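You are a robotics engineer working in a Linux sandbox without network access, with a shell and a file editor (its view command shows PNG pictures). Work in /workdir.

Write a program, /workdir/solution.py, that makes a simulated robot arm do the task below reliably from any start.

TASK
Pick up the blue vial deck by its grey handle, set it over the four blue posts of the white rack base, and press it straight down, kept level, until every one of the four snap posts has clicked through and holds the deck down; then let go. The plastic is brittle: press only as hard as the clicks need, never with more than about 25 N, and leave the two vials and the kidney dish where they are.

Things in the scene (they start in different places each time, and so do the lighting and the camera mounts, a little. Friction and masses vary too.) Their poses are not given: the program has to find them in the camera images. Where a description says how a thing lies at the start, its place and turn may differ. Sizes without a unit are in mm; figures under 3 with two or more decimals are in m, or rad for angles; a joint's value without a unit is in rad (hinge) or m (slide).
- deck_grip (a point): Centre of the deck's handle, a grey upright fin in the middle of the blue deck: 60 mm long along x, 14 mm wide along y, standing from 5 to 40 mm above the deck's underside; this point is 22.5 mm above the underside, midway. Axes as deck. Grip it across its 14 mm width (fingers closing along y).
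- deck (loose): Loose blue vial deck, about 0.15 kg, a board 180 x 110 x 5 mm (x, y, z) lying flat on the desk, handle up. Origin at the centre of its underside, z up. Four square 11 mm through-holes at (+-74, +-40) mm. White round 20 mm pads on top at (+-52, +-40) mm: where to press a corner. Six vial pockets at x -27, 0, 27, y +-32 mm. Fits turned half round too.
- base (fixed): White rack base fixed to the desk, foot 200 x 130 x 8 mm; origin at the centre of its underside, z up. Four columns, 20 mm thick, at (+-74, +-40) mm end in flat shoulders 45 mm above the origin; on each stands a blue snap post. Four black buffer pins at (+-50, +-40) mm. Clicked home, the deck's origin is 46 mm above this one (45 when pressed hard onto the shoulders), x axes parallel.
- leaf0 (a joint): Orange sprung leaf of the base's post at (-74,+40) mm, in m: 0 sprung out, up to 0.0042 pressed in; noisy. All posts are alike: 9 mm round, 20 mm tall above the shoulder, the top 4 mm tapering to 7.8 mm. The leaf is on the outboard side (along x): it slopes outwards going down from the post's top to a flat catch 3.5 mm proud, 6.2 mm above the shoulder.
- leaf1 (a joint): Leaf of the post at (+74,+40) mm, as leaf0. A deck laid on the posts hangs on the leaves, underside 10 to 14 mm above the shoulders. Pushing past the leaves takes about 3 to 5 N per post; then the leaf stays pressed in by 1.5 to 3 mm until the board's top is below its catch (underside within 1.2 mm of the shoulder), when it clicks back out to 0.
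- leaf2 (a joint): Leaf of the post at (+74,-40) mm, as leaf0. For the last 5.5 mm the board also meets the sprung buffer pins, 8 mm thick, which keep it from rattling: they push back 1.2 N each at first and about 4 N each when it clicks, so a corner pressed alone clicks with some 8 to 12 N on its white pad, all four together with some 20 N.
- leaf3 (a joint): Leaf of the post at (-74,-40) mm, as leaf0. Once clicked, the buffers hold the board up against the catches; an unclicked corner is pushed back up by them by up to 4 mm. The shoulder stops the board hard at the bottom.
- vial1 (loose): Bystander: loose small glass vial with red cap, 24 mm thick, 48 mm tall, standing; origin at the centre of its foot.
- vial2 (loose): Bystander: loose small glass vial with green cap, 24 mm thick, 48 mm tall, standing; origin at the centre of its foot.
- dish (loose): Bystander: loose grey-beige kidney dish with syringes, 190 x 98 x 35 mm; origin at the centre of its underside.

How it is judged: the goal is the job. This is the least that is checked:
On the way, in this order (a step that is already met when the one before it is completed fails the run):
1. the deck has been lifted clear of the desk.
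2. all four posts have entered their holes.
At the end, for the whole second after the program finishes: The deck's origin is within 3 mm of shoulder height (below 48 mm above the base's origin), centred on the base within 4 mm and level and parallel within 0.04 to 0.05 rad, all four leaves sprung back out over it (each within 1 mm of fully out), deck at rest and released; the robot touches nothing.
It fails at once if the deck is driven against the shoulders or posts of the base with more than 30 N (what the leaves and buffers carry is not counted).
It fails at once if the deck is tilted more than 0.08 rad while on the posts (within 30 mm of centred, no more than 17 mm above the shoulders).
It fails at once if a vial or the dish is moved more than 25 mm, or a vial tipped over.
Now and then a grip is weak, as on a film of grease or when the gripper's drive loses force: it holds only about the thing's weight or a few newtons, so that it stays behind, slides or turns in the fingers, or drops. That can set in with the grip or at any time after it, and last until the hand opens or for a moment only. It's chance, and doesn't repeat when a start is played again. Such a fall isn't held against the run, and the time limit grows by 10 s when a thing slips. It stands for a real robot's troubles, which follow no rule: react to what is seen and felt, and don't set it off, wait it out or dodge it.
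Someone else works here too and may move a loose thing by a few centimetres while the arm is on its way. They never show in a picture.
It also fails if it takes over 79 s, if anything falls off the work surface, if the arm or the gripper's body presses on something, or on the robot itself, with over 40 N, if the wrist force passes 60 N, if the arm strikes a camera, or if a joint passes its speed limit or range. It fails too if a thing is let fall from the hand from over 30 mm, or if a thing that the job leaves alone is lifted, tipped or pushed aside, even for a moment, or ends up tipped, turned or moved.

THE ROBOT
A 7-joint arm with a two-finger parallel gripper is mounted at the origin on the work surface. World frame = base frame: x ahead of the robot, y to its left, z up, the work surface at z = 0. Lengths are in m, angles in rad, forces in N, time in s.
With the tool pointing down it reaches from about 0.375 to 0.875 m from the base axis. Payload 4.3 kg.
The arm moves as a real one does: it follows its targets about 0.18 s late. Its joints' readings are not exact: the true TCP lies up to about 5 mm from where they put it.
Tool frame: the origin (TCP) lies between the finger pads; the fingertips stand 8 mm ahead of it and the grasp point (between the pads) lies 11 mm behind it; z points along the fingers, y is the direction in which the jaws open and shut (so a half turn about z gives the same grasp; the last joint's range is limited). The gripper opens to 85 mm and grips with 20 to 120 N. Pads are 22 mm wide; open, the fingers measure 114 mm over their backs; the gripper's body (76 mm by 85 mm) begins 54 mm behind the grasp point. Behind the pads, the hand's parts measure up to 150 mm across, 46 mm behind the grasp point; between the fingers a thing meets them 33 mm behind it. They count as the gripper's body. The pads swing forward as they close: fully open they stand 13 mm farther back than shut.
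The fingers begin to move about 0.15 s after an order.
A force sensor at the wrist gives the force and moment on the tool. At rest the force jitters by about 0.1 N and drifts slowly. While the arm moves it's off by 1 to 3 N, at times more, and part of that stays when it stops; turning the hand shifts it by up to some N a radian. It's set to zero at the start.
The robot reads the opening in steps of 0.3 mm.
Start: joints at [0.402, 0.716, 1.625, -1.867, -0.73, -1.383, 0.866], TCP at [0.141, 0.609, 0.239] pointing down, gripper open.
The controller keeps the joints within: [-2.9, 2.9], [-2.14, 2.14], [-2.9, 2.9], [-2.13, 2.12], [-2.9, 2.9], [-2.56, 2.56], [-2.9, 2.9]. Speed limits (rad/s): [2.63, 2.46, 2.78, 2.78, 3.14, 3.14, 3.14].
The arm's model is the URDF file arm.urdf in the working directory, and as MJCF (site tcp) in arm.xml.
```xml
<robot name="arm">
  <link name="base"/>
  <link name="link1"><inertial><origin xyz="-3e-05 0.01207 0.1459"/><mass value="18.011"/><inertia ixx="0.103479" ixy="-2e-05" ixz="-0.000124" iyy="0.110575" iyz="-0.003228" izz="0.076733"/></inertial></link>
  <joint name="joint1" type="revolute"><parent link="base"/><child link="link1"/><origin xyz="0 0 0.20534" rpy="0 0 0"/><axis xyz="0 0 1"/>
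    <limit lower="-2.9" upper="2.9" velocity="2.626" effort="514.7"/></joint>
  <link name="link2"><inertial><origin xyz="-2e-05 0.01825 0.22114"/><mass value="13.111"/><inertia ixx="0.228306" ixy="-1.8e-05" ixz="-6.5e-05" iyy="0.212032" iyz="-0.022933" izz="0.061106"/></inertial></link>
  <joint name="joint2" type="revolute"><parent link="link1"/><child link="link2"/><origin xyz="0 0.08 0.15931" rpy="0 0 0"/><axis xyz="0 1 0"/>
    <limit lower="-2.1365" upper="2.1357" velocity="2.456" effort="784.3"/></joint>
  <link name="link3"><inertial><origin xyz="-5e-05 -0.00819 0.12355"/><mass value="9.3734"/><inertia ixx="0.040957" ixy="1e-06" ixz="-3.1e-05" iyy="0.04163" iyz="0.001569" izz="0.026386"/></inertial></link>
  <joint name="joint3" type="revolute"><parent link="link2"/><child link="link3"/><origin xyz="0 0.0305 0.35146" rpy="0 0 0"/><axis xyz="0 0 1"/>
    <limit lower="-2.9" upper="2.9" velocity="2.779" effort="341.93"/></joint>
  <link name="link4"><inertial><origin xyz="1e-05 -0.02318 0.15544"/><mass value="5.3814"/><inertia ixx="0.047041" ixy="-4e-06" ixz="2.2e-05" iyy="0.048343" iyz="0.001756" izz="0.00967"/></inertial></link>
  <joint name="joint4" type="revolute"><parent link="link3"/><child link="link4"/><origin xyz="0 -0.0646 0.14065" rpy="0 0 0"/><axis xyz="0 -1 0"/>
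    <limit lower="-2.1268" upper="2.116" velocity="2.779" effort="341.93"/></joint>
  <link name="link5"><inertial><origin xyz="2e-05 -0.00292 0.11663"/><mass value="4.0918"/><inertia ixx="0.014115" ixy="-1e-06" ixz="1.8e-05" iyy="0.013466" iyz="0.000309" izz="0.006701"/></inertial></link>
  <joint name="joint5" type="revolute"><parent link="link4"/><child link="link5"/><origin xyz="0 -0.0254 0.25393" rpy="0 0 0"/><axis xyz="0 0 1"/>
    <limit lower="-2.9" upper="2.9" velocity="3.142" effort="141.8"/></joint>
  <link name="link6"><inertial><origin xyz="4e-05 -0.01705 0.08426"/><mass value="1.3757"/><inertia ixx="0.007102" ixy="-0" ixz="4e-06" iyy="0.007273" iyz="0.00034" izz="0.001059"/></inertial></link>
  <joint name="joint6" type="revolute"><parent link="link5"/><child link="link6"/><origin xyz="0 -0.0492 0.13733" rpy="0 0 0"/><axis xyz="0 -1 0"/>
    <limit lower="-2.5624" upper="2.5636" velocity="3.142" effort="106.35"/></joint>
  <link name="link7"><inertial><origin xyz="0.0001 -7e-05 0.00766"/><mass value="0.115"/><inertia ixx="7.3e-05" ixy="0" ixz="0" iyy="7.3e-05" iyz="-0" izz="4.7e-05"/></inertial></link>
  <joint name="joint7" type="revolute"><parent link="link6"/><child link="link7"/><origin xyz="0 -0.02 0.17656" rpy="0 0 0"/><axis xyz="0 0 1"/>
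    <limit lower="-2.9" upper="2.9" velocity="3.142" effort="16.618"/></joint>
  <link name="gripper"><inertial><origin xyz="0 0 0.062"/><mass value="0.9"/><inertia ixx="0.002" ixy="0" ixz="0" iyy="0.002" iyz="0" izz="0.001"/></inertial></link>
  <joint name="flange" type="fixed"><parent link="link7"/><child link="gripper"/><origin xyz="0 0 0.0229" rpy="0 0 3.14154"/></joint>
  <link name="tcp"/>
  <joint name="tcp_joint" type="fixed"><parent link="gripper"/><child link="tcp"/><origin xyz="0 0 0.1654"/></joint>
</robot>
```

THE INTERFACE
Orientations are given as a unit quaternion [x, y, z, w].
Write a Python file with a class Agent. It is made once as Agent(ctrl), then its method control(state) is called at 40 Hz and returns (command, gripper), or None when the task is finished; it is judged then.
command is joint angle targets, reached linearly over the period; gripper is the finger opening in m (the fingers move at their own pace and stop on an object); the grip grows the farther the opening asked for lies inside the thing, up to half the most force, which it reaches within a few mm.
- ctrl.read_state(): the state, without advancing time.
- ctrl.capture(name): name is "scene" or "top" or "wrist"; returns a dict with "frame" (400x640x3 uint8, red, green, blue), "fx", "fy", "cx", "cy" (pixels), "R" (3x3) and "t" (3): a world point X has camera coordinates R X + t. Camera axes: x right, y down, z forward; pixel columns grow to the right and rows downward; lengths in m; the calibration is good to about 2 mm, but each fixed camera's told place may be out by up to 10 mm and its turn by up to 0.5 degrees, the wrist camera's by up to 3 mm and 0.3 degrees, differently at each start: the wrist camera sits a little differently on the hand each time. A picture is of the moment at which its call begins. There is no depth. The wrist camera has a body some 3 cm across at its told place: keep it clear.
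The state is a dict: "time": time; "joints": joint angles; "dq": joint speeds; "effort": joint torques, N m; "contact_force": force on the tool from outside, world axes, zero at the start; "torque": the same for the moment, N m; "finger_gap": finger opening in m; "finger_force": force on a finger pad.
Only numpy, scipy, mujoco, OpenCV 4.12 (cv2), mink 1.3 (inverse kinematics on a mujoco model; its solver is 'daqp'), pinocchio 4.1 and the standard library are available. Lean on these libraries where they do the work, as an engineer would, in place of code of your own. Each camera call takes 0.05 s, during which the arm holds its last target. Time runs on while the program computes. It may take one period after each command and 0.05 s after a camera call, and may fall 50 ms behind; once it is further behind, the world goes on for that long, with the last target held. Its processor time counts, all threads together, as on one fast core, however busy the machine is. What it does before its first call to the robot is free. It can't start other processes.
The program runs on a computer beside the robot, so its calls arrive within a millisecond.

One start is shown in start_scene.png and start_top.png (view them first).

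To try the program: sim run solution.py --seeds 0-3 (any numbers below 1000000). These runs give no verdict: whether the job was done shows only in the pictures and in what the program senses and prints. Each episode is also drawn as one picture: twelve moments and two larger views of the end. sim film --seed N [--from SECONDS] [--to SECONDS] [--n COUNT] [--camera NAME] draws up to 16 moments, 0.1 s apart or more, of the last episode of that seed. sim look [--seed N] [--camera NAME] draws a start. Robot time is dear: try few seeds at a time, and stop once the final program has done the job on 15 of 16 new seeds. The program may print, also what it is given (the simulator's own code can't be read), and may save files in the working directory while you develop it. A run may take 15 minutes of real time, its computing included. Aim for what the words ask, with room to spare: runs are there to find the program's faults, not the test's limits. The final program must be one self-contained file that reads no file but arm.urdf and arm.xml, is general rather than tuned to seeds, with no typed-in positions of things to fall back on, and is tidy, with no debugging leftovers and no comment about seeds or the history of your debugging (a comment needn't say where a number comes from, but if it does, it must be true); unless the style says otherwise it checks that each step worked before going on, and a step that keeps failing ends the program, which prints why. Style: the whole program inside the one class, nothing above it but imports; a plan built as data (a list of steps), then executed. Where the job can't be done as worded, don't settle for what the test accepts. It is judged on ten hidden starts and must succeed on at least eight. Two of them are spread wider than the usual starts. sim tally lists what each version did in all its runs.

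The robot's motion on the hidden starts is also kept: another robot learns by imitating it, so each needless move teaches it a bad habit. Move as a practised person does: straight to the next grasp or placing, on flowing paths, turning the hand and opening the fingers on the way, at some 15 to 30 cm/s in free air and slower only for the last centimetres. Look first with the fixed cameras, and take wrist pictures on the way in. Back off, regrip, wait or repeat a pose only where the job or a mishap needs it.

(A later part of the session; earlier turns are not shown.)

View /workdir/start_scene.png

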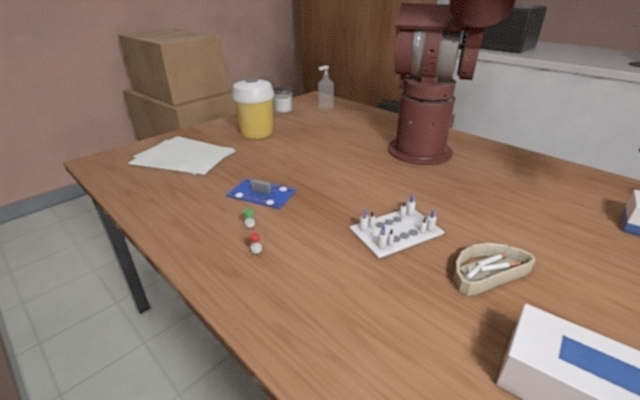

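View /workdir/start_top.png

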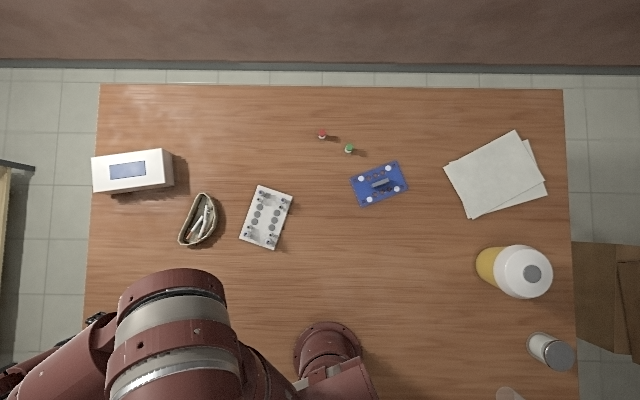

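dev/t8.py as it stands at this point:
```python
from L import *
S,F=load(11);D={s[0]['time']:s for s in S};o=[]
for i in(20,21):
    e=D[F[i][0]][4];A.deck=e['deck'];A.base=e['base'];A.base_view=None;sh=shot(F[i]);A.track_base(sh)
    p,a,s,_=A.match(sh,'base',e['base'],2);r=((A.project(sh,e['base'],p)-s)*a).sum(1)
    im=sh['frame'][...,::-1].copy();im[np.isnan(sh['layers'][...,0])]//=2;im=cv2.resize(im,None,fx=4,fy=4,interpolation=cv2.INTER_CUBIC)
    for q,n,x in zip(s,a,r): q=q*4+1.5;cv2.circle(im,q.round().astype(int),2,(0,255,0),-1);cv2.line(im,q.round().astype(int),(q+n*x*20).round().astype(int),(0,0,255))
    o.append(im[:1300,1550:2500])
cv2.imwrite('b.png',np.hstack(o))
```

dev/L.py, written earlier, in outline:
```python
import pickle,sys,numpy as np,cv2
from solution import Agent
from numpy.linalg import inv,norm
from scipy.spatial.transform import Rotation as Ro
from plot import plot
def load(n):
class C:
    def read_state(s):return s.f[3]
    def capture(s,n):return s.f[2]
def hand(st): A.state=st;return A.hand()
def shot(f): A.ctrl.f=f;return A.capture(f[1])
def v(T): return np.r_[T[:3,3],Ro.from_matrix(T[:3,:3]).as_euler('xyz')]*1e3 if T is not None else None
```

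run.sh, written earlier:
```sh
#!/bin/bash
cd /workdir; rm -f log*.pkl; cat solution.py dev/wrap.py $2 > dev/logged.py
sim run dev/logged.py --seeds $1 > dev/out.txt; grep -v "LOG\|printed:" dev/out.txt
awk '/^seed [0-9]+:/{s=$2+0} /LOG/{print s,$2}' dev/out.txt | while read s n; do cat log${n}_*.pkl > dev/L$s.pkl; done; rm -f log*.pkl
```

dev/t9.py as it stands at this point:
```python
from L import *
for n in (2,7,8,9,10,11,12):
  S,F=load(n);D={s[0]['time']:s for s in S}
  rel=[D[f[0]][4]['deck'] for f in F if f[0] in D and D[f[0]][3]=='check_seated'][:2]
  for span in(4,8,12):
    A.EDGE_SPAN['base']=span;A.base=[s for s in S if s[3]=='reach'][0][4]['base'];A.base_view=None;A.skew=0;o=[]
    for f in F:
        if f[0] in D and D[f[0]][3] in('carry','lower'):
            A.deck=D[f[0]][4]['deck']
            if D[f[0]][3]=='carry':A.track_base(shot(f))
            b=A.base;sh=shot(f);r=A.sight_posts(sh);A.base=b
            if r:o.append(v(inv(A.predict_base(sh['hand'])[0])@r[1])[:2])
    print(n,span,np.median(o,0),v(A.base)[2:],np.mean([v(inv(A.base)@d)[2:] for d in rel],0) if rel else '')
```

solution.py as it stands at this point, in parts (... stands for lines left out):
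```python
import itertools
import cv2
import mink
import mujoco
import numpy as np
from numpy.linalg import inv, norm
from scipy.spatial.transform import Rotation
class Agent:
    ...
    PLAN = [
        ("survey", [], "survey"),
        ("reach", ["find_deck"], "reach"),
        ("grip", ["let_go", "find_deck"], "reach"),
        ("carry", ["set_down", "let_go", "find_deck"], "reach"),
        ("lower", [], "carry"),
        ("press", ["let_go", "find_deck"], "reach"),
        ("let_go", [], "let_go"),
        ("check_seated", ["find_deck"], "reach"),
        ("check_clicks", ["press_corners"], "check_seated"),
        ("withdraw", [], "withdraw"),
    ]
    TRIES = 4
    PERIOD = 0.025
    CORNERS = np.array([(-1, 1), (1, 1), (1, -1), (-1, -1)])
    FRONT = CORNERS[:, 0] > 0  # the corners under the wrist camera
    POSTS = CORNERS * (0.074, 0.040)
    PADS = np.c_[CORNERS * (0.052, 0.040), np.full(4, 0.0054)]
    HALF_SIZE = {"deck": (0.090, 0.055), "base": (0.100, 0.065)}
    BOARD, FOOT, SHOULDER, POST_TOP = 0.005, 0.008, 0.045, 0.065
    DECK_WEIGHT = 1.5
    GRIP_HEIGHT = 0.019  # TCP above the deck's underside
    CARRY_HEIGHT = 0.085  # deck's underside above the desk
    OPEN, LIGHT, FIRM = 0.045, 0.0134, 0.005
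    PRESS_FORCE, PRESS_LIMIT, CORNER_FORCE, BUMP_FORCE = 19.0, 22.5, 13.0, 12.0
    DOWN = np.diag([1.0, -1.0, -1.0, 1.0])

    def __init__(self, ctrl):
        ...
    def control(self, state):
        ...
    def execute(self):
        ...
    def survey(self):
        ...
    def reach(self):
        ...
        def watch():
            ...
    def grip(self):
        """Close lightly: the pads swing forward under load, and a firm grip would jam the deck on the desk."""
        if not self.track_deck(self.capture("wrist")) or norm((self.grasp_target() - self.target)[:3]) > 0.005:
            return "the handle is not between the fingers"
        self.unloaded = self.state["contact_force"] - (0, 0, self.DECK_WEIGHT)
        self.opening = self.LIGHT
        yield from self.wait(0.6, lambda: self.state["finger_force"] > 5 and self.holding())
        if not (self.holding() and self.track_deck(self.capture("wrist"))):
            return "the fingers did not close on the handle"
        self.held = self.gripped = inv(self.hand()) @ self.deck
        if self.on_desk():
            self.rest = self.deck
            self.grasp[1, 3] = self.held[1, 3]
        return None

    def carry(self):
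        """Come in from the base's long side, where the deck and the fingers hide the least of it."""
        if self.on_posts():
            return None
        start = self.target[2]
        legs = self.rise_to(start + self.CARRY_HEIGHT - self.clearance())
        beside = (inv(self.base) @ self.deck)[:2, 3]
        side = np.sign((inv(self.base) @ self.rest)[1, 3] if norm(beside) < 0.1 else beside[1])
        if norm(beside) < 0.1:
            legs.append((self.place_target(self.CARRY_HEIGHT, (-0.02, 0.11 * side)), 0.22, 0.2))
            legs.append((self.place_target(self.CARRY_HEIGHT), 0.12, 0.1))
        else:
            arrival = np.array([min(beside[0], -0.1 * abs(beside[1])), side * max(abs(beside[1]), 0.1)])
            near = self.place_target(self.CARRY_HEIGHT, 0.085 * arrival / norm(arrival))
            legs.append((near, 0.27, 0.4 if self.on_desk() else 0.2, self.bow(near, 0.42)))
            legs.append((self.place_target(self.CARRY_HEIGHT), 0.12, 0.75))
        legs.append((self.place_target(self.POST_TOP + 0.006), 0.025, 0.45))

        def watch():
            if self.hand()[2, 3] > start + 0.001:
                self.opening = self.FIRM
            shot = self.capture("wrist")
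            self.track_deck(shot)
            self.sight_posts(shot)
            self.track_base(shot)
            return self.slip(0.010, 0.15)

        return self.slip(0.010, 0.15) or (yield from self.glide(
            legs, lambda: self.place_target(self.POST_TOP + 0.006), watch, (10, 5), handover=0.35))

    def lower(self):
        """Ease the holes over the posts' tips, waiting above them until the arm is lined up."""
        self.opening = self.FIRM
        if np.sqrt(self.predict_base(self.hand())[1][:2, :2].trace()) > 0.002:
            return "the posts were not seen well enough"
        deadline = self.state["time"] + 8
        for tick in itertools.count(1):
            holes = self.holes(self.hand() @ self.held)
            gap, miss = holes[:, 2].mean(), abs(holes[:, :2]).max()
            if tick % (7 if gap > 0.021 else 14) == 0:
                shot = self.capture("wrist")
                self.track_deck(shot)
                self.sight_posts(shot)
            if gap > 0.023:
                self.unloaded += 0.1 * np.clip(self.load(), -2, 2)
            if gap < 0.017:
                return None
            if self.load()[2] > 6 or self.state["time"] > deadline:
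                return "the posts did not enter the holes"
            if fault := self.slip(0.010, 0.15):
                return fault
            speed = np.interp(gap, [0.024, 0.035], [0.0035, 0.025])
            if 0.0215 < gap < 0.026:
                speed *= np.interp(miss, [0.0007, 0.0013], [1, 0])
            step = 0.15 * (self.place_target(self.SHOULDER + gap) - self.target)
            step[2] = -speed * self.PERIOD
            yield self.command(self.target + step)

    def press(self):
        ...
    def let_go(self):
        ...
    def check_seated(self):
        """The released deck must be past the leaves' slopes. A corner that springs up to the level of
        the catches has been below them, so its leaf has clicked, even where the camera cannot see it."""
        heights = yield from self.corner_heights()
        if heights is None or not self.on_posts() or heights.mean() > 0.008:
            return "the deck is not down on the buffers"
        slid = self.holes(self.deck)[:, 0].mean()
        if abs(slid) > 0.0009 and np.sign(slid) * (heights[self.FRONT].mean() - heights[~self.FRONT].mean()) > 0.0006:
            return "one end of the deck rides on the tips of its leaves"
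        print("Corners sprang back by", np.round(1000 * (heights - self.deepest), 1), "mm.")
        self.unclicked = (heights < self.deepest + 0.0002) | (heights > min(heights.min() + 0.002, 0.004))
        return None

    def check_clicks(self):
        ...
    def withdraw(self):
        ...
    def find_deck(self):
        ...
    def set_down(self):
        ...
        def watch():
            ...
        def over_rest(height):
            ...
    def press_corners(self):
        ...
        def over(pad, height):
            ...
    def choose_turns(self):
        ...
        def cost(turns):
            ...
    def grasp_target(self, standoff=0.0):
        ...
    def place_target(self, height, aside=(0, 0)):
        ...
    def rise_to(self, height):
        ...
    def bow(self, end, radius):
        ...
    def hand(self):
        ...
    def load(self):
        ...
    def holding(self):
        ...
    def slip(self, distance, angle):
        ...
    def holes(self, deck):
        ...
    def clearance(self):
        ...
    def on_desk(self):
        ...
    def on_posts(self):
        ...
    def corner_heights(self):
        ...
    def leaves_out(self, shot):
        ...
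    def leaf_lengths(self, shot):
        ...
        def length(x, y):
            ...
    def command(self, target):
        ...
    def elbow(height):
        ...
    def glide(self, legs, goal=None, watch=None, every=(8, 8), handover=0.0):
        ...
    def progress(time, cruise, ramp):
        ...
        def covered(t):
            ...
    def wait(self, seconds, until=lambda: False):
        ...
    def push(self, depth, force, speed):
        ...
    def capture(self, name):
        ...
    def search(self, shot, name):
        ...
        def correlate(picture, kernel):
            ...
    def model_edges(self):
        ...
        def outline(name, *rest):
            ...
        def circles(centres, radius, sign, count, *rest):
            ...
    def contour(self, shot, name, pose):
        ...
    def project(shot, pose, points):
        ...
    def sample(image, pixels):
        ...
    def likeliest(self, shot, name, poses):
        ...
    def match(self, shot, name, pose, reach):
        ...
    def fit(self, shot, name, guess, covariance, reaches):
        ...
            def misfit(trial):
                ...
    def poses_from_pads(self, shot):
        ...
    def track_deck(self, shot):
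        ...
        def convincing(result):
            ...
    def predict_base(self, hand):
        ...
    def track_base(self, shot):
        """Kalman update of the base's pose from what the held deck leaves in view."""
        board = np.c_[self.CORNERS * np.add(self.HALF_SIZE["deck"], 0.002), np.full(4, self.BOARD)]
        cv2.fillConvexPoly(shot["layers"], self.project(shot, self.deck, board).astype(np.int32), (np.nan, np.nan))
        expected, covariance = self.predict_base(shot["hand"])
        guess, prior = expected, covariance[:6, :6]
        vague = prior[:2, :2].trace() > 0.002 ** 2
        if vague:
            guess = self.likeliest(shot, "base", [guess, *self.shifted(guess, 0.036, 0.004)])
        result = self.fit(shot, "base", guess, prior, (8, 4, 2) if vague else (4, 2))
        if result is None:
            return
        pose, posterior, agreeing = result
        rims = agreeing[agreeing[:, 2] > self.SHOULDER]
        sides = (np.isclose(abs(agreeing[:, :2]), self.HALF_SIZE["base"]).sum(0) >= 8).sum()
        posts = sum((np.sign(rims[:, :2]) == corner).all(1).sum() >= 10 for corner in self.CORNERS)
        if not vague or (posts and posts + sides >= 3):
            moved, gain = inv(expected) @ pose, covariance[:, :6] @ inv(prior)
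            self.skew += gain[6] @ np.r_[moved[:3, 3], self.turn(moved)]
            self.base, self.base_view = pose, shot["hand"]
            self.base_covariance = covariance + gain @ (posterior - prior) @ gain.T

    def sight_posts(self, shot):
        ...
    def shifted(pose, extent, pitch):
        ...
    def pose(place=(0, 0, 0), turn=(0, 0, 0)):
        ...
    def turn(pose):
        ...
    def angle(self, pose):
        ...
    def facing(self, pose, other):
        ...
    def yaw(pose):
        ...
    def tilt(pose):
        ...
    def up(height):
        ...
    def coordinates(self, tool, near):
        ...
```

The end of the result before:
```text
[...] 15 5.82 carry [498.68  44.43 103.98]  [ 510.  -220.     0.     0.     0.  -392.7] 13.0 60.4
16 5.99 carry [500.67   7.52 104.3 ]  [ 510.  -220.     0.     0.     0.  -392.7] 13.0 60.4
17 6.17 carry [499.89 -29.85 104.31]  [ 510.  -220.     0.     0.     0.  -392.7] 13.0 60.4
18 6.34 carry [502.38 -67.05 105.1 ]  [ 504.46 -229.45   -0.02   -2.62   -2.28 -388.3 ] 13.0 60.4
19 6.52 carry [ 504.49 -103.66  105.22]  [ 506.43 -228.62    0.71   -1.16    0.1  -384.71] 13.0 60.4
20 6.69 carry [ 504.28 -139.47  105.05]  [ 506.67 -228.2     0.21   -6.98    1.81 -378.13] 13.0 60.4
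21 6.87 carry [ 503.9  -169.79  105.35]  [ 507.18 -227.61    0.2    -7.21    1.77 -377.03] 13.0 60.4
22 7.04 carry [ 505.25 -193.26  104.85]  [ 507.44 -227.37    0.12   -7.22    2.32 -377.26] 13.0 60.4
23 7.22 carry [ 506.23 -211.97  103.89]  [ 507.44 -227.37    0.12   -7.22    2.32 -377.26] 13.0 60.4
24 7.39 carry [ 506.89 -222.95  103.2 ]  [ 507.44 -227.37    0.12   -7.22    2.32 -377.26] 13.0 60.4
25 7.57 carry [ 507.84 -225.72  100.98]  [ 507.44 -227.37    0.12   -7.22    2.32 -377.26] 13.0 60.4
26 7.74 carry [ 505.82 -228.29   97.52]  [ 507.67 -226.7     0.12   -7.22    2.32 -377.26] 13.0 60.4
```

```bash
cd /workdir; python3 dev/L.py 13 10 16.5 >/dev/null; sed -i 's/load(11)/load(15)/; s/in(20,21)/in(19,20)/; s/1550:2500/1500:2560/' dev/t8.py; python3 dev/t8.py
```

View /workdir/a.png

View /workdir/b.png

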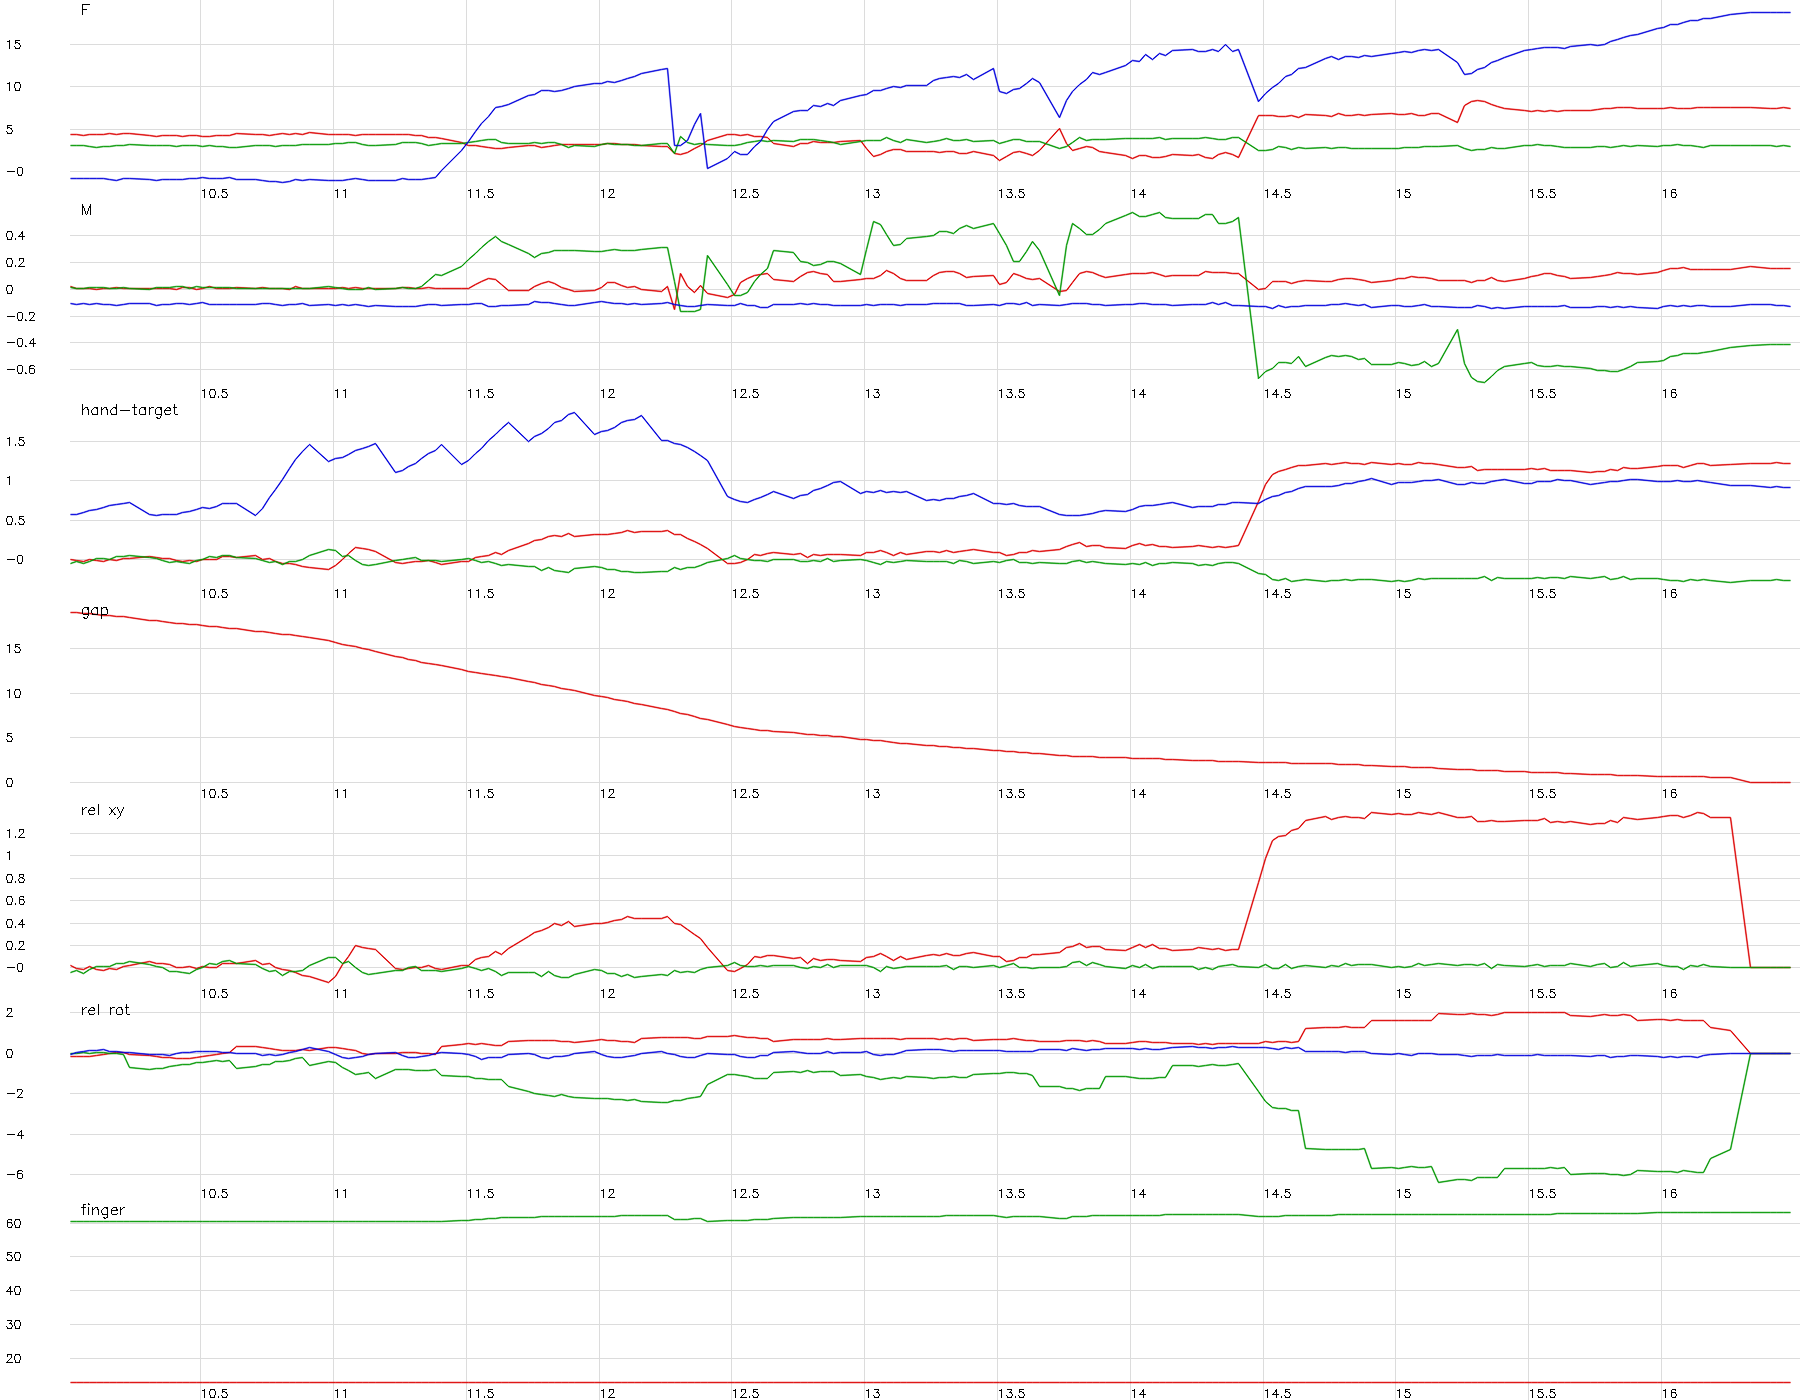

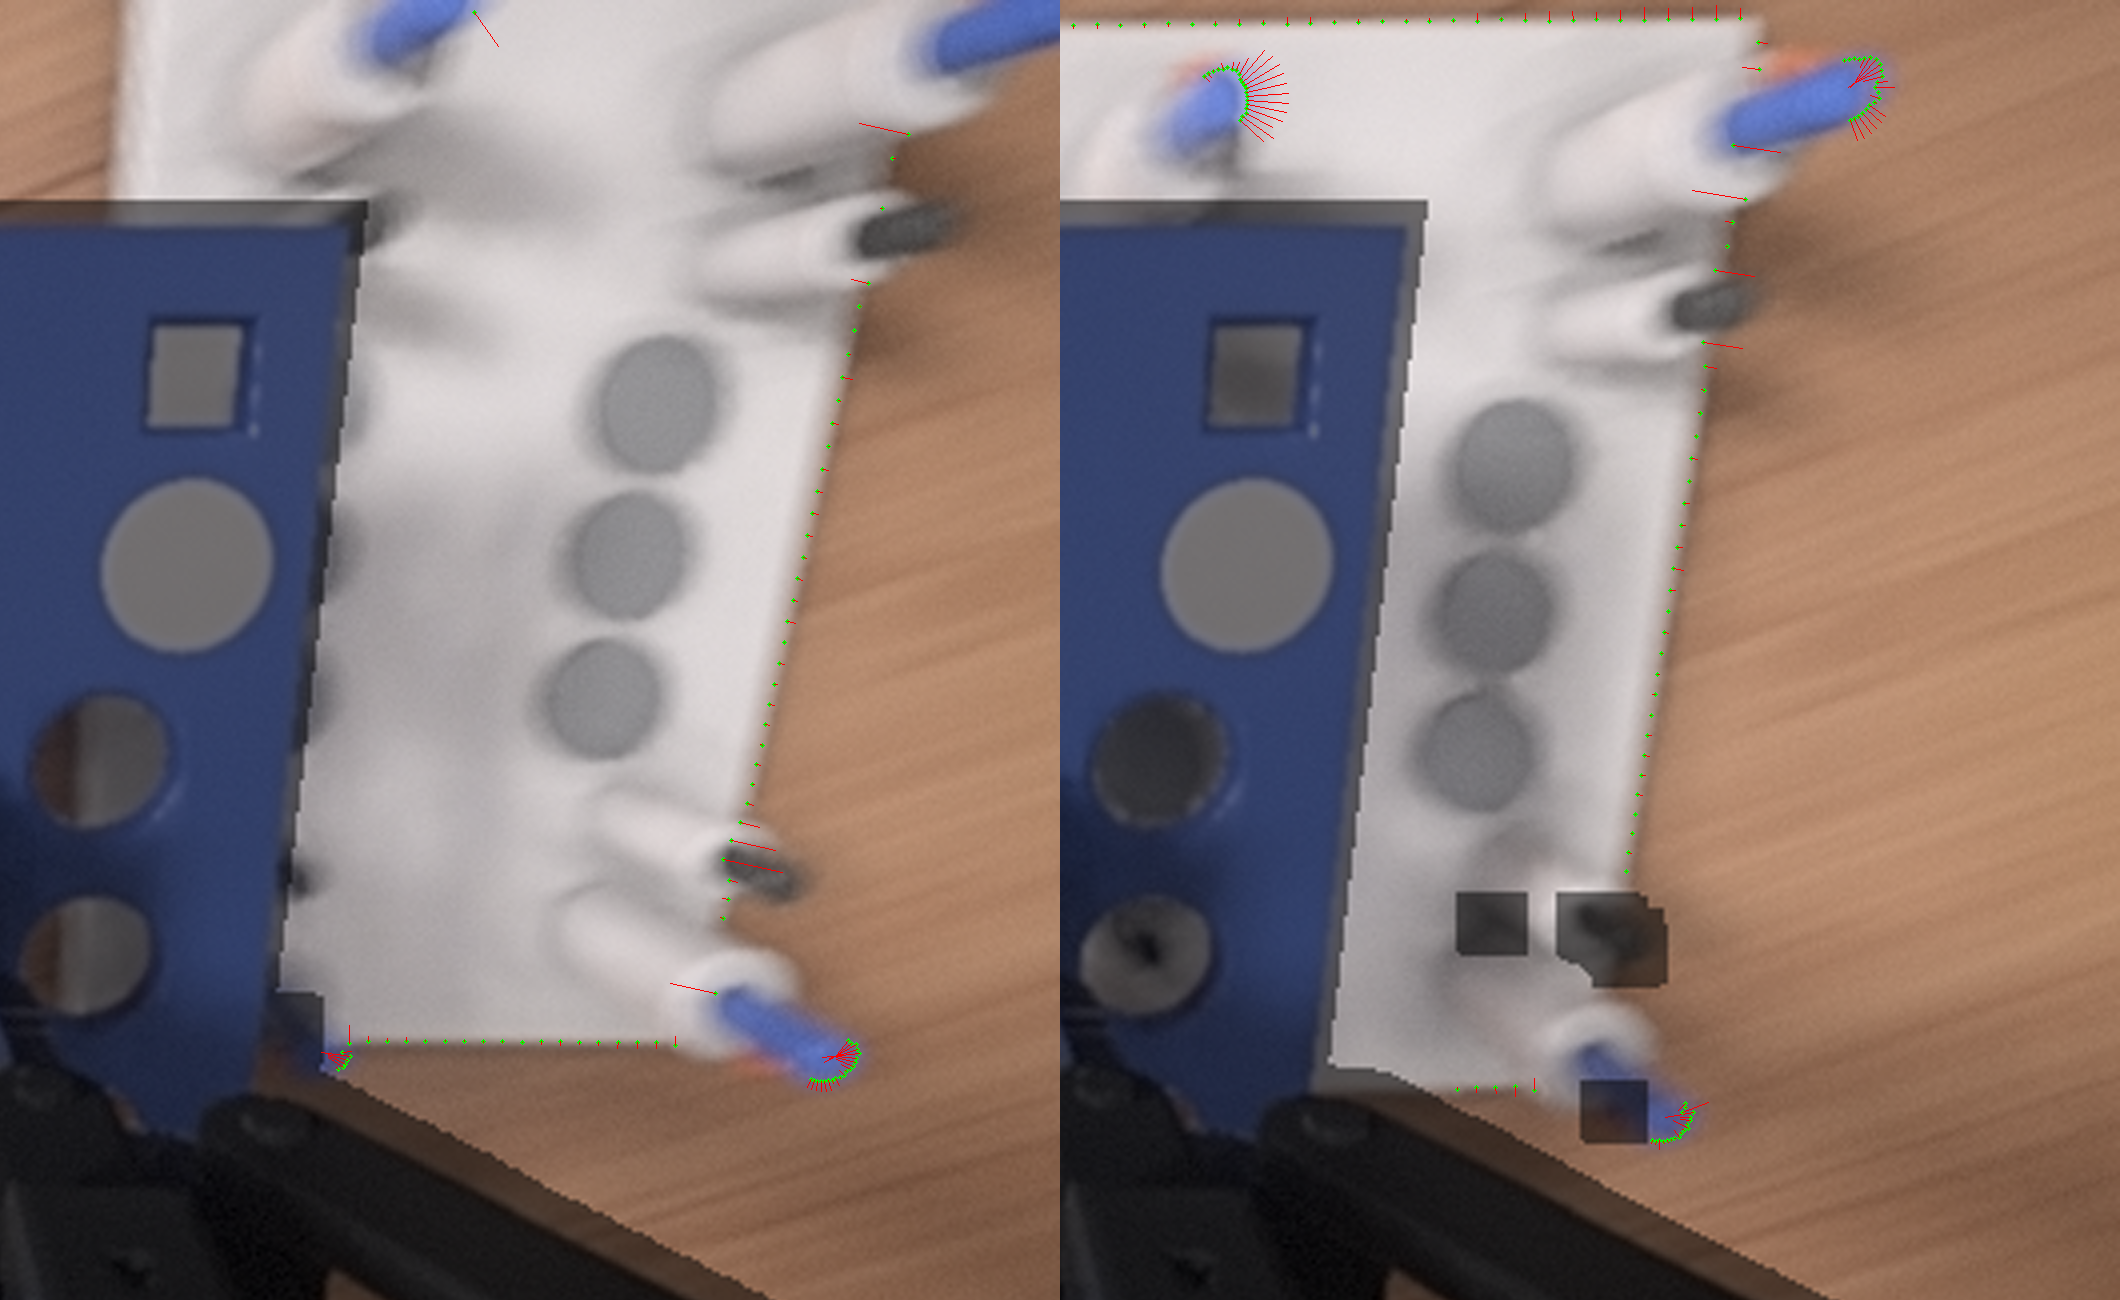

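```bash
cd /workdir; python3 - <<'E'
exec(open('dev/ed.py').read())
rep('''        result = self.fit(shot, "base", guess, prior, (8, 4, 2) if vague else (4, 2))
''','''        speed = norm(self.sensed.get_frame_jacobian("tcp", "site")[:3] @ self.state["dq"])
        blur = 1 + (speed / self.V0) ** 2
        result = self.fit(shot, "base", guess, prior / blur, (8, 4, 2) if vague else (4, 2))
''')
rep("(posterior - prior)","(blur * posterior - prior)")
between('        slid = self.holes','        print("Corners','''        end = self.FRONT if self.holes(self.deck)[:, 0].mean() > 0 else ~self.FRONT
        shoved = abs(self.holes(self.deck)[:, 0].mean()) > 0.0009
        if shoved and heights[end].mean() > heights[~end].mean() + 0.001:
            return "one end of the deck rides on the tips of its leaves"
''')
rep("heights.min() + 0.002, 0.004)","heights.min() + 0.002, 0.0055)")
rep('''        self.opening = self.LIGHT
        yield from self.wait(0.6, lambda: self.state["finger_force"] > 5 and self.holding())
''','''        for self.opening in np.linspace(0.018, self.LIGHT, 16):
            yield self.command(self.target + self.up(0.0001))
        yield from self.wait(0.5, lambda: self.state["finger_force"] > 5 and self.holding())
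''')
rep("""Close lightly: the pads swing forward under load, and a firm grip would jam the deck on the desk.""","""Close gently while easing up: the pads swing forward as they close and would jam the deck on the desk.""")
rep("GRIP_HEIGHT = 0.019","GRIP_HEIGHT = 0.0185")
rep("0.085 * arrival","0.1 * arrival");rep("0.12, 0.75))","0.11, 0.75))")
save()
E
cat > dev/t9.py <<'E'
from L import *
R={}
for n in (7,8,9,10,11,12,13,14,15):
  S,F=load(n);D={s[0]['time']:s for s in S}
  rel=[D[f[0]][4]['deck'] for f in F if f[0] in D and D[f[0]][3]=='check_seated'][:2]
  for V in(9,.12,.06,.03):
    A.V0=V;A.base=[s for s in S if s[3]=='reach'][0][4]['base'];A.base_view=None;A.skew=0
    for f in F:
        if f[0] in D and D[f[0]][3] in('carry',):
            A.deck=D[f[0]][4]['deck'];sh=shot(f);A.track_base(sh)
    R.setdefault(V,[]).append(np.r_[np.mean([v(inv(A.base)@d) for d in rel],0),np.sqrt(A.predict_base(sh['hand'])[1][:2,:2].trace())*1e3])
for V in R: print(V);print(np.array(R[V]).T[1:]);print(np.mean(R[V],0),np.std(R[V],0))
E
python3 dev/t9.py
```

```text
9
[[ 0.48  0.54  0.45  0.09  1.28  0.38  0.02  0.17  1.49]
 [45.71 47.24 46.95 47.64 47.1  46.78 46.72 46.31 48.2 ]
 [-2.06 -6.68 -1.19 -3.31 -0.37 -5.13  0.99 -0.27  8.86]
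 [ 3.26  3.23  4.61 -0.48 -1.25  3.13 -4.46  0.48 -0.61]
 [ 1.09  2.53  2.87  0.6   0.65  1.09  0.24 -0.24 -0.69]
 [ 0.48  0.73  0.38  0.32  0.39  0.57  0.37  0.31  0.36]]
[ 0.42  0.54 46.96 -1.02  0.88  0.9   0.44] [0.72 0.48 0.68 4.19 2.74 1.11 0.13]
0.12
[[ 0.48  0.4   0.4   0.27  1.49  0.38 -0.09  0.19  1.56]
 [45.76 46.94 46.87 47.87 46.78 46.77 47.06 46.23 47.61]
 [-2.55 -6.42 -0.96 -2.37 -2.95 -5.32  0.41 -0.31  7.88]
 [ 4.04  3.03  4.38  0.12 -1.62  3.18 -4.78  0.37 -0.7 ]
 [ 0.75  3.15  2.88  0.12 -1.22  1.21 -0.37 -0.32 -1.76]
 [ 0.7   0.9   0.5   0.44  0.49  0.67  0.48  0.37  0.45]]
[ 0.42  0.56 46.88 -1.4   0.89  0.5   0.56] [0.72 0.54 0.6  3.89 2.86 1.6  0.16]
0.06
[[  0.48   0.35   0.33   0.38   0.4    0.37  -0.12   0.18   1.24]
 [ 45.79  46.85  46.78  47.87  46.2   46.78  47.16  46.15  46.75]
 [ -3.41  -5.74  -0.52  -1.04 -10.47  -5.45   0.02  -0.27   5.56]
 [  5.54   2.91   3.42   0.59   2.3    3.28  -4.82   0.14  -0.92]
 [  0.22   3.99   2.21  -0.6    5.44   1.01  -0.88  -0.47  -0.9 ]
 [  1.05   1.18   0.76   0.65   0.69   0.86   0.62   0.5    0.67]]
[ 0.44  0.4  46.7  -2.37  1.38  1.11  0.78] [0.78 0.34 0.58 4.29 2.87 2.17 0.21]
0.03
[[  0.12   0.73   0.33   0.07   0.5    0.23  -0.15   0.13   1.77]
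 [ 46.96  47.1   46.66  47.21  46.47  46.97  47.34  46.12  48.87]
 [ -4.08  -4.15  -0.83   1.44 -11.24  -5.33  -1.5    0.02   3.67]
 [  7.12   3.84   2.13   1.86   2.32   3.31  -4.96  -0.04   0.01]
 [ -8.26   6.05   1.41  -2.14   4.93   0.01  -2.29  -0.99  -1.29]
 [  2.71   2.23   1.32   1.19   1.09   1.28   0.95   0.82   1.42]]
[ 0.26  0.42 47.08 -2.44  1.73 -0.28  1.45] [0.83 0.54 0.73 4.13 3.11 3.98 0.59]
```

```bash
cd /workdir; python3 - <<'E'
exec(open('dev/ed.py').read())
between('        speed = norm(self.sensed.get_frame','        result = self.fit(shot, "base"','')
rep("prior / blur","prior");rep("blur * posterior","posterior")
rep("if gap < 0.017:","if gap < 0.0175:")
save()
E
mk(){ cat > dev/inj_$1.py <<E
    _t=None;_done=False
    def inject(s,r,step):
        d=np.linalg.norm(s.hand()[:2,3]-s.base[:2,3]) if s.base is not None else 1
        if s._t is None and ($2): s._t=s.state['time'];print('INJECT %.1f'%s._t)
        if s._t and not s._done:
            if r[1]>0.03 or s.state['time']>s._t+$3: s._done=True
            else: return r[0],$4
        return r
E
}
mk a "step=='carry'" 1.2 0.0145; mk b "step=='carry' and d<0.27 and s.hand()[2,3]>0.09" 0.4 0.016; mk c "step=='carry' and d<0.085" 2 0.0145; mk d "step=='press'" 9 0.0142
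dev/run.sh 16 dev/inj_a.py; dev/run.sh 17 dev/inj_b.py; dev/run.sh 18 dev/inj_c.py; dev/run.sh 19 dev/inj_d.py; python3 dev/sum.py 16 17 18 19
```

```text
seed 16: ran (24.24 s, 0.17 s of it while the program computed)
  peaks (forces smoothed over 0.04 s; joint_speed as a share of its limit): {'wrist_N': 17.97, 'joint_speed': 0.28}; upsets: ['deck was moved 20 mm at 3.1 s']
    INJECT 5.2
    6.1 s, carry: the deck has slipped in the fingers
    Pressed with 19.7 N.
    Corners sprang back by [1.2 0.7 1.  1.4] mm.
    The deck is clicked home.
    END 21.6 skew -8.6
    TRUTH leaf_lengths front [5.7 5.3] rear True [3.9 4.1] holes [0.76 0.01 1.89] [1.7 2.2 2.1 1.6]
seed 16 drawn, picture: /workdir/pics/film_19_16.png
1 run
seed 17: ran (23.93 s, 0.16 s of it while the program computed)
  peaks (forces smoothed over 0.04 s; joint_speed as a share of its limit): {'wrist_N': 19.68, 'joint_speed': 0.41}
    INJECT 6.2
    6.7 s, carry: the deck has slipped in the fingers
    Pressed with 20.1 N.
    Corners sprang back by [0.7 0.8 1.3 1.3] mm.
    The deck is clicked home.
    END 21.3 skew -9.4
    TRUTH leaf_lengths front [4.5 4.1] rear True [5.2 5.3] holes [-0.32 -0.02  1.05] [0.6 1.1 1.4 1. ]
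seed 17 drawn, picture: /workdir/pics/film_20_17.png
1 run
seed 18: stopped at 12.48 s: the force at the wrist passed 60 N (12.48 s, 0.14 s of it while the program computed)
  peaks (forces smoothed over 0.04 s; joint_speed as a share of its limit): {'wrist_N': 76.89, 'joint_speed': 0.5}; upsets: ['deck was moved 35 mm at 2.9 s']
    INJECT 6.4
    7.0 s, carry: the deck has slipped in the fingers
    12.5 s, reach: the hand met something on the way
seed 18 drawn, picture: /workdir/pics/film_21_18.png
1 run
seed 19: ran (46.46 s, 0.13 s of it while the program computed)
  peaks (forces smoothed over 0.04 s; joint_speed as a share of its limit): {'wrist_N': 22.81, 'joint_speed': 0.31}
    INJECT 12.0
    13.2 s, press: the fingers slide on the handle
    16.5 s, press: the fingers slide on the handle
    Pressed with 23.7 N.
    Corners sprang back by [0.2 0.3 1.  0.9] mm.
    21.7 s, check_clicks: 1 of the posts may not have clicked
    Corners sprang back by [-1.5  inf  1.1  1. ] mm.
    30.0 s, check_clicks: 1 of the posts may not have clicked
    Corners sprang back by [inf inf 1.3 1. ] mm.
    36.5 s, check_clicks: 1 of the posts may not have clicked
    Corners sprang back by [inf inf 1.3 inf] mm.
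    43.8 s, check_clicks: 1 of the posts may not have clicked
    Giving up: check_clicks failed 4 times.
    END 43.8 skew -3.2
    TRUTH leaf_lengths front [4.7 4.8] rear True [5.  5.2] holes [-0.25  1.29  3.4 ] [2.2 2.7 4.6 4.1]
seed 19 drawn, picture: /workdir/pics/film_22_19.png
1 run
16 survey@0.0(0) reach@0.2(1) grip@4.7(1) carry@5.2(2) let_go@6.1(1) reach@6.4(1) grip@7.8(0) carry@8.4(-0) lower@12.0(-1) press@14.9(18) let_go@20.3(18) check_seated@20.6(1) check_clicks@20.8(0) withdraw@20.9(0) @21.6(1)
17 survey@0.0(0) reach@0.2(2) grip@4.0(1) carry@4.6(2) let_go@6.7(1) reach@7.1(1) grip@8.5(0) carry@9.1(0) lower@11.6(-1) press@14.5(19) let_go@20.0(19) check_seated@20.3(1) check_clicks@20.5(0) withdraw@20.6(1) @21.3(1)
18 survey@0.0(0) reach@0.2(2) grip@4.4(0) carry@4.9(1) set_down@7.0(1) let_go@9.0(1) find_deck@9.3(2) reach@10.2(2)
19 survey@0.0(0) reach@0.2(1) grip@4.9(-0) carry@5.4(2) lower@9.3(-1) press@12.0(7) let_go@13.2(7) reach@13.5(0) grip@14.2(0) press@14.8(11) let_go@16.5(9) reach@16.8(0) grip@17.5(-0) press@18.1(22) let_go@21.1(22) check_seated@21.4(0) check_clicks@21.5(-0) press_corners@21.7(15) check_seated@29.7(0) check_clicks@29.9(-1) press_corners@30.0(14) check_seated@36.2(-0) check_clicks@36.4(-0) press_corners@36.5(15) check_seated@43.5(0) check_clicks@43.7(-0) @43.8(1)
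```

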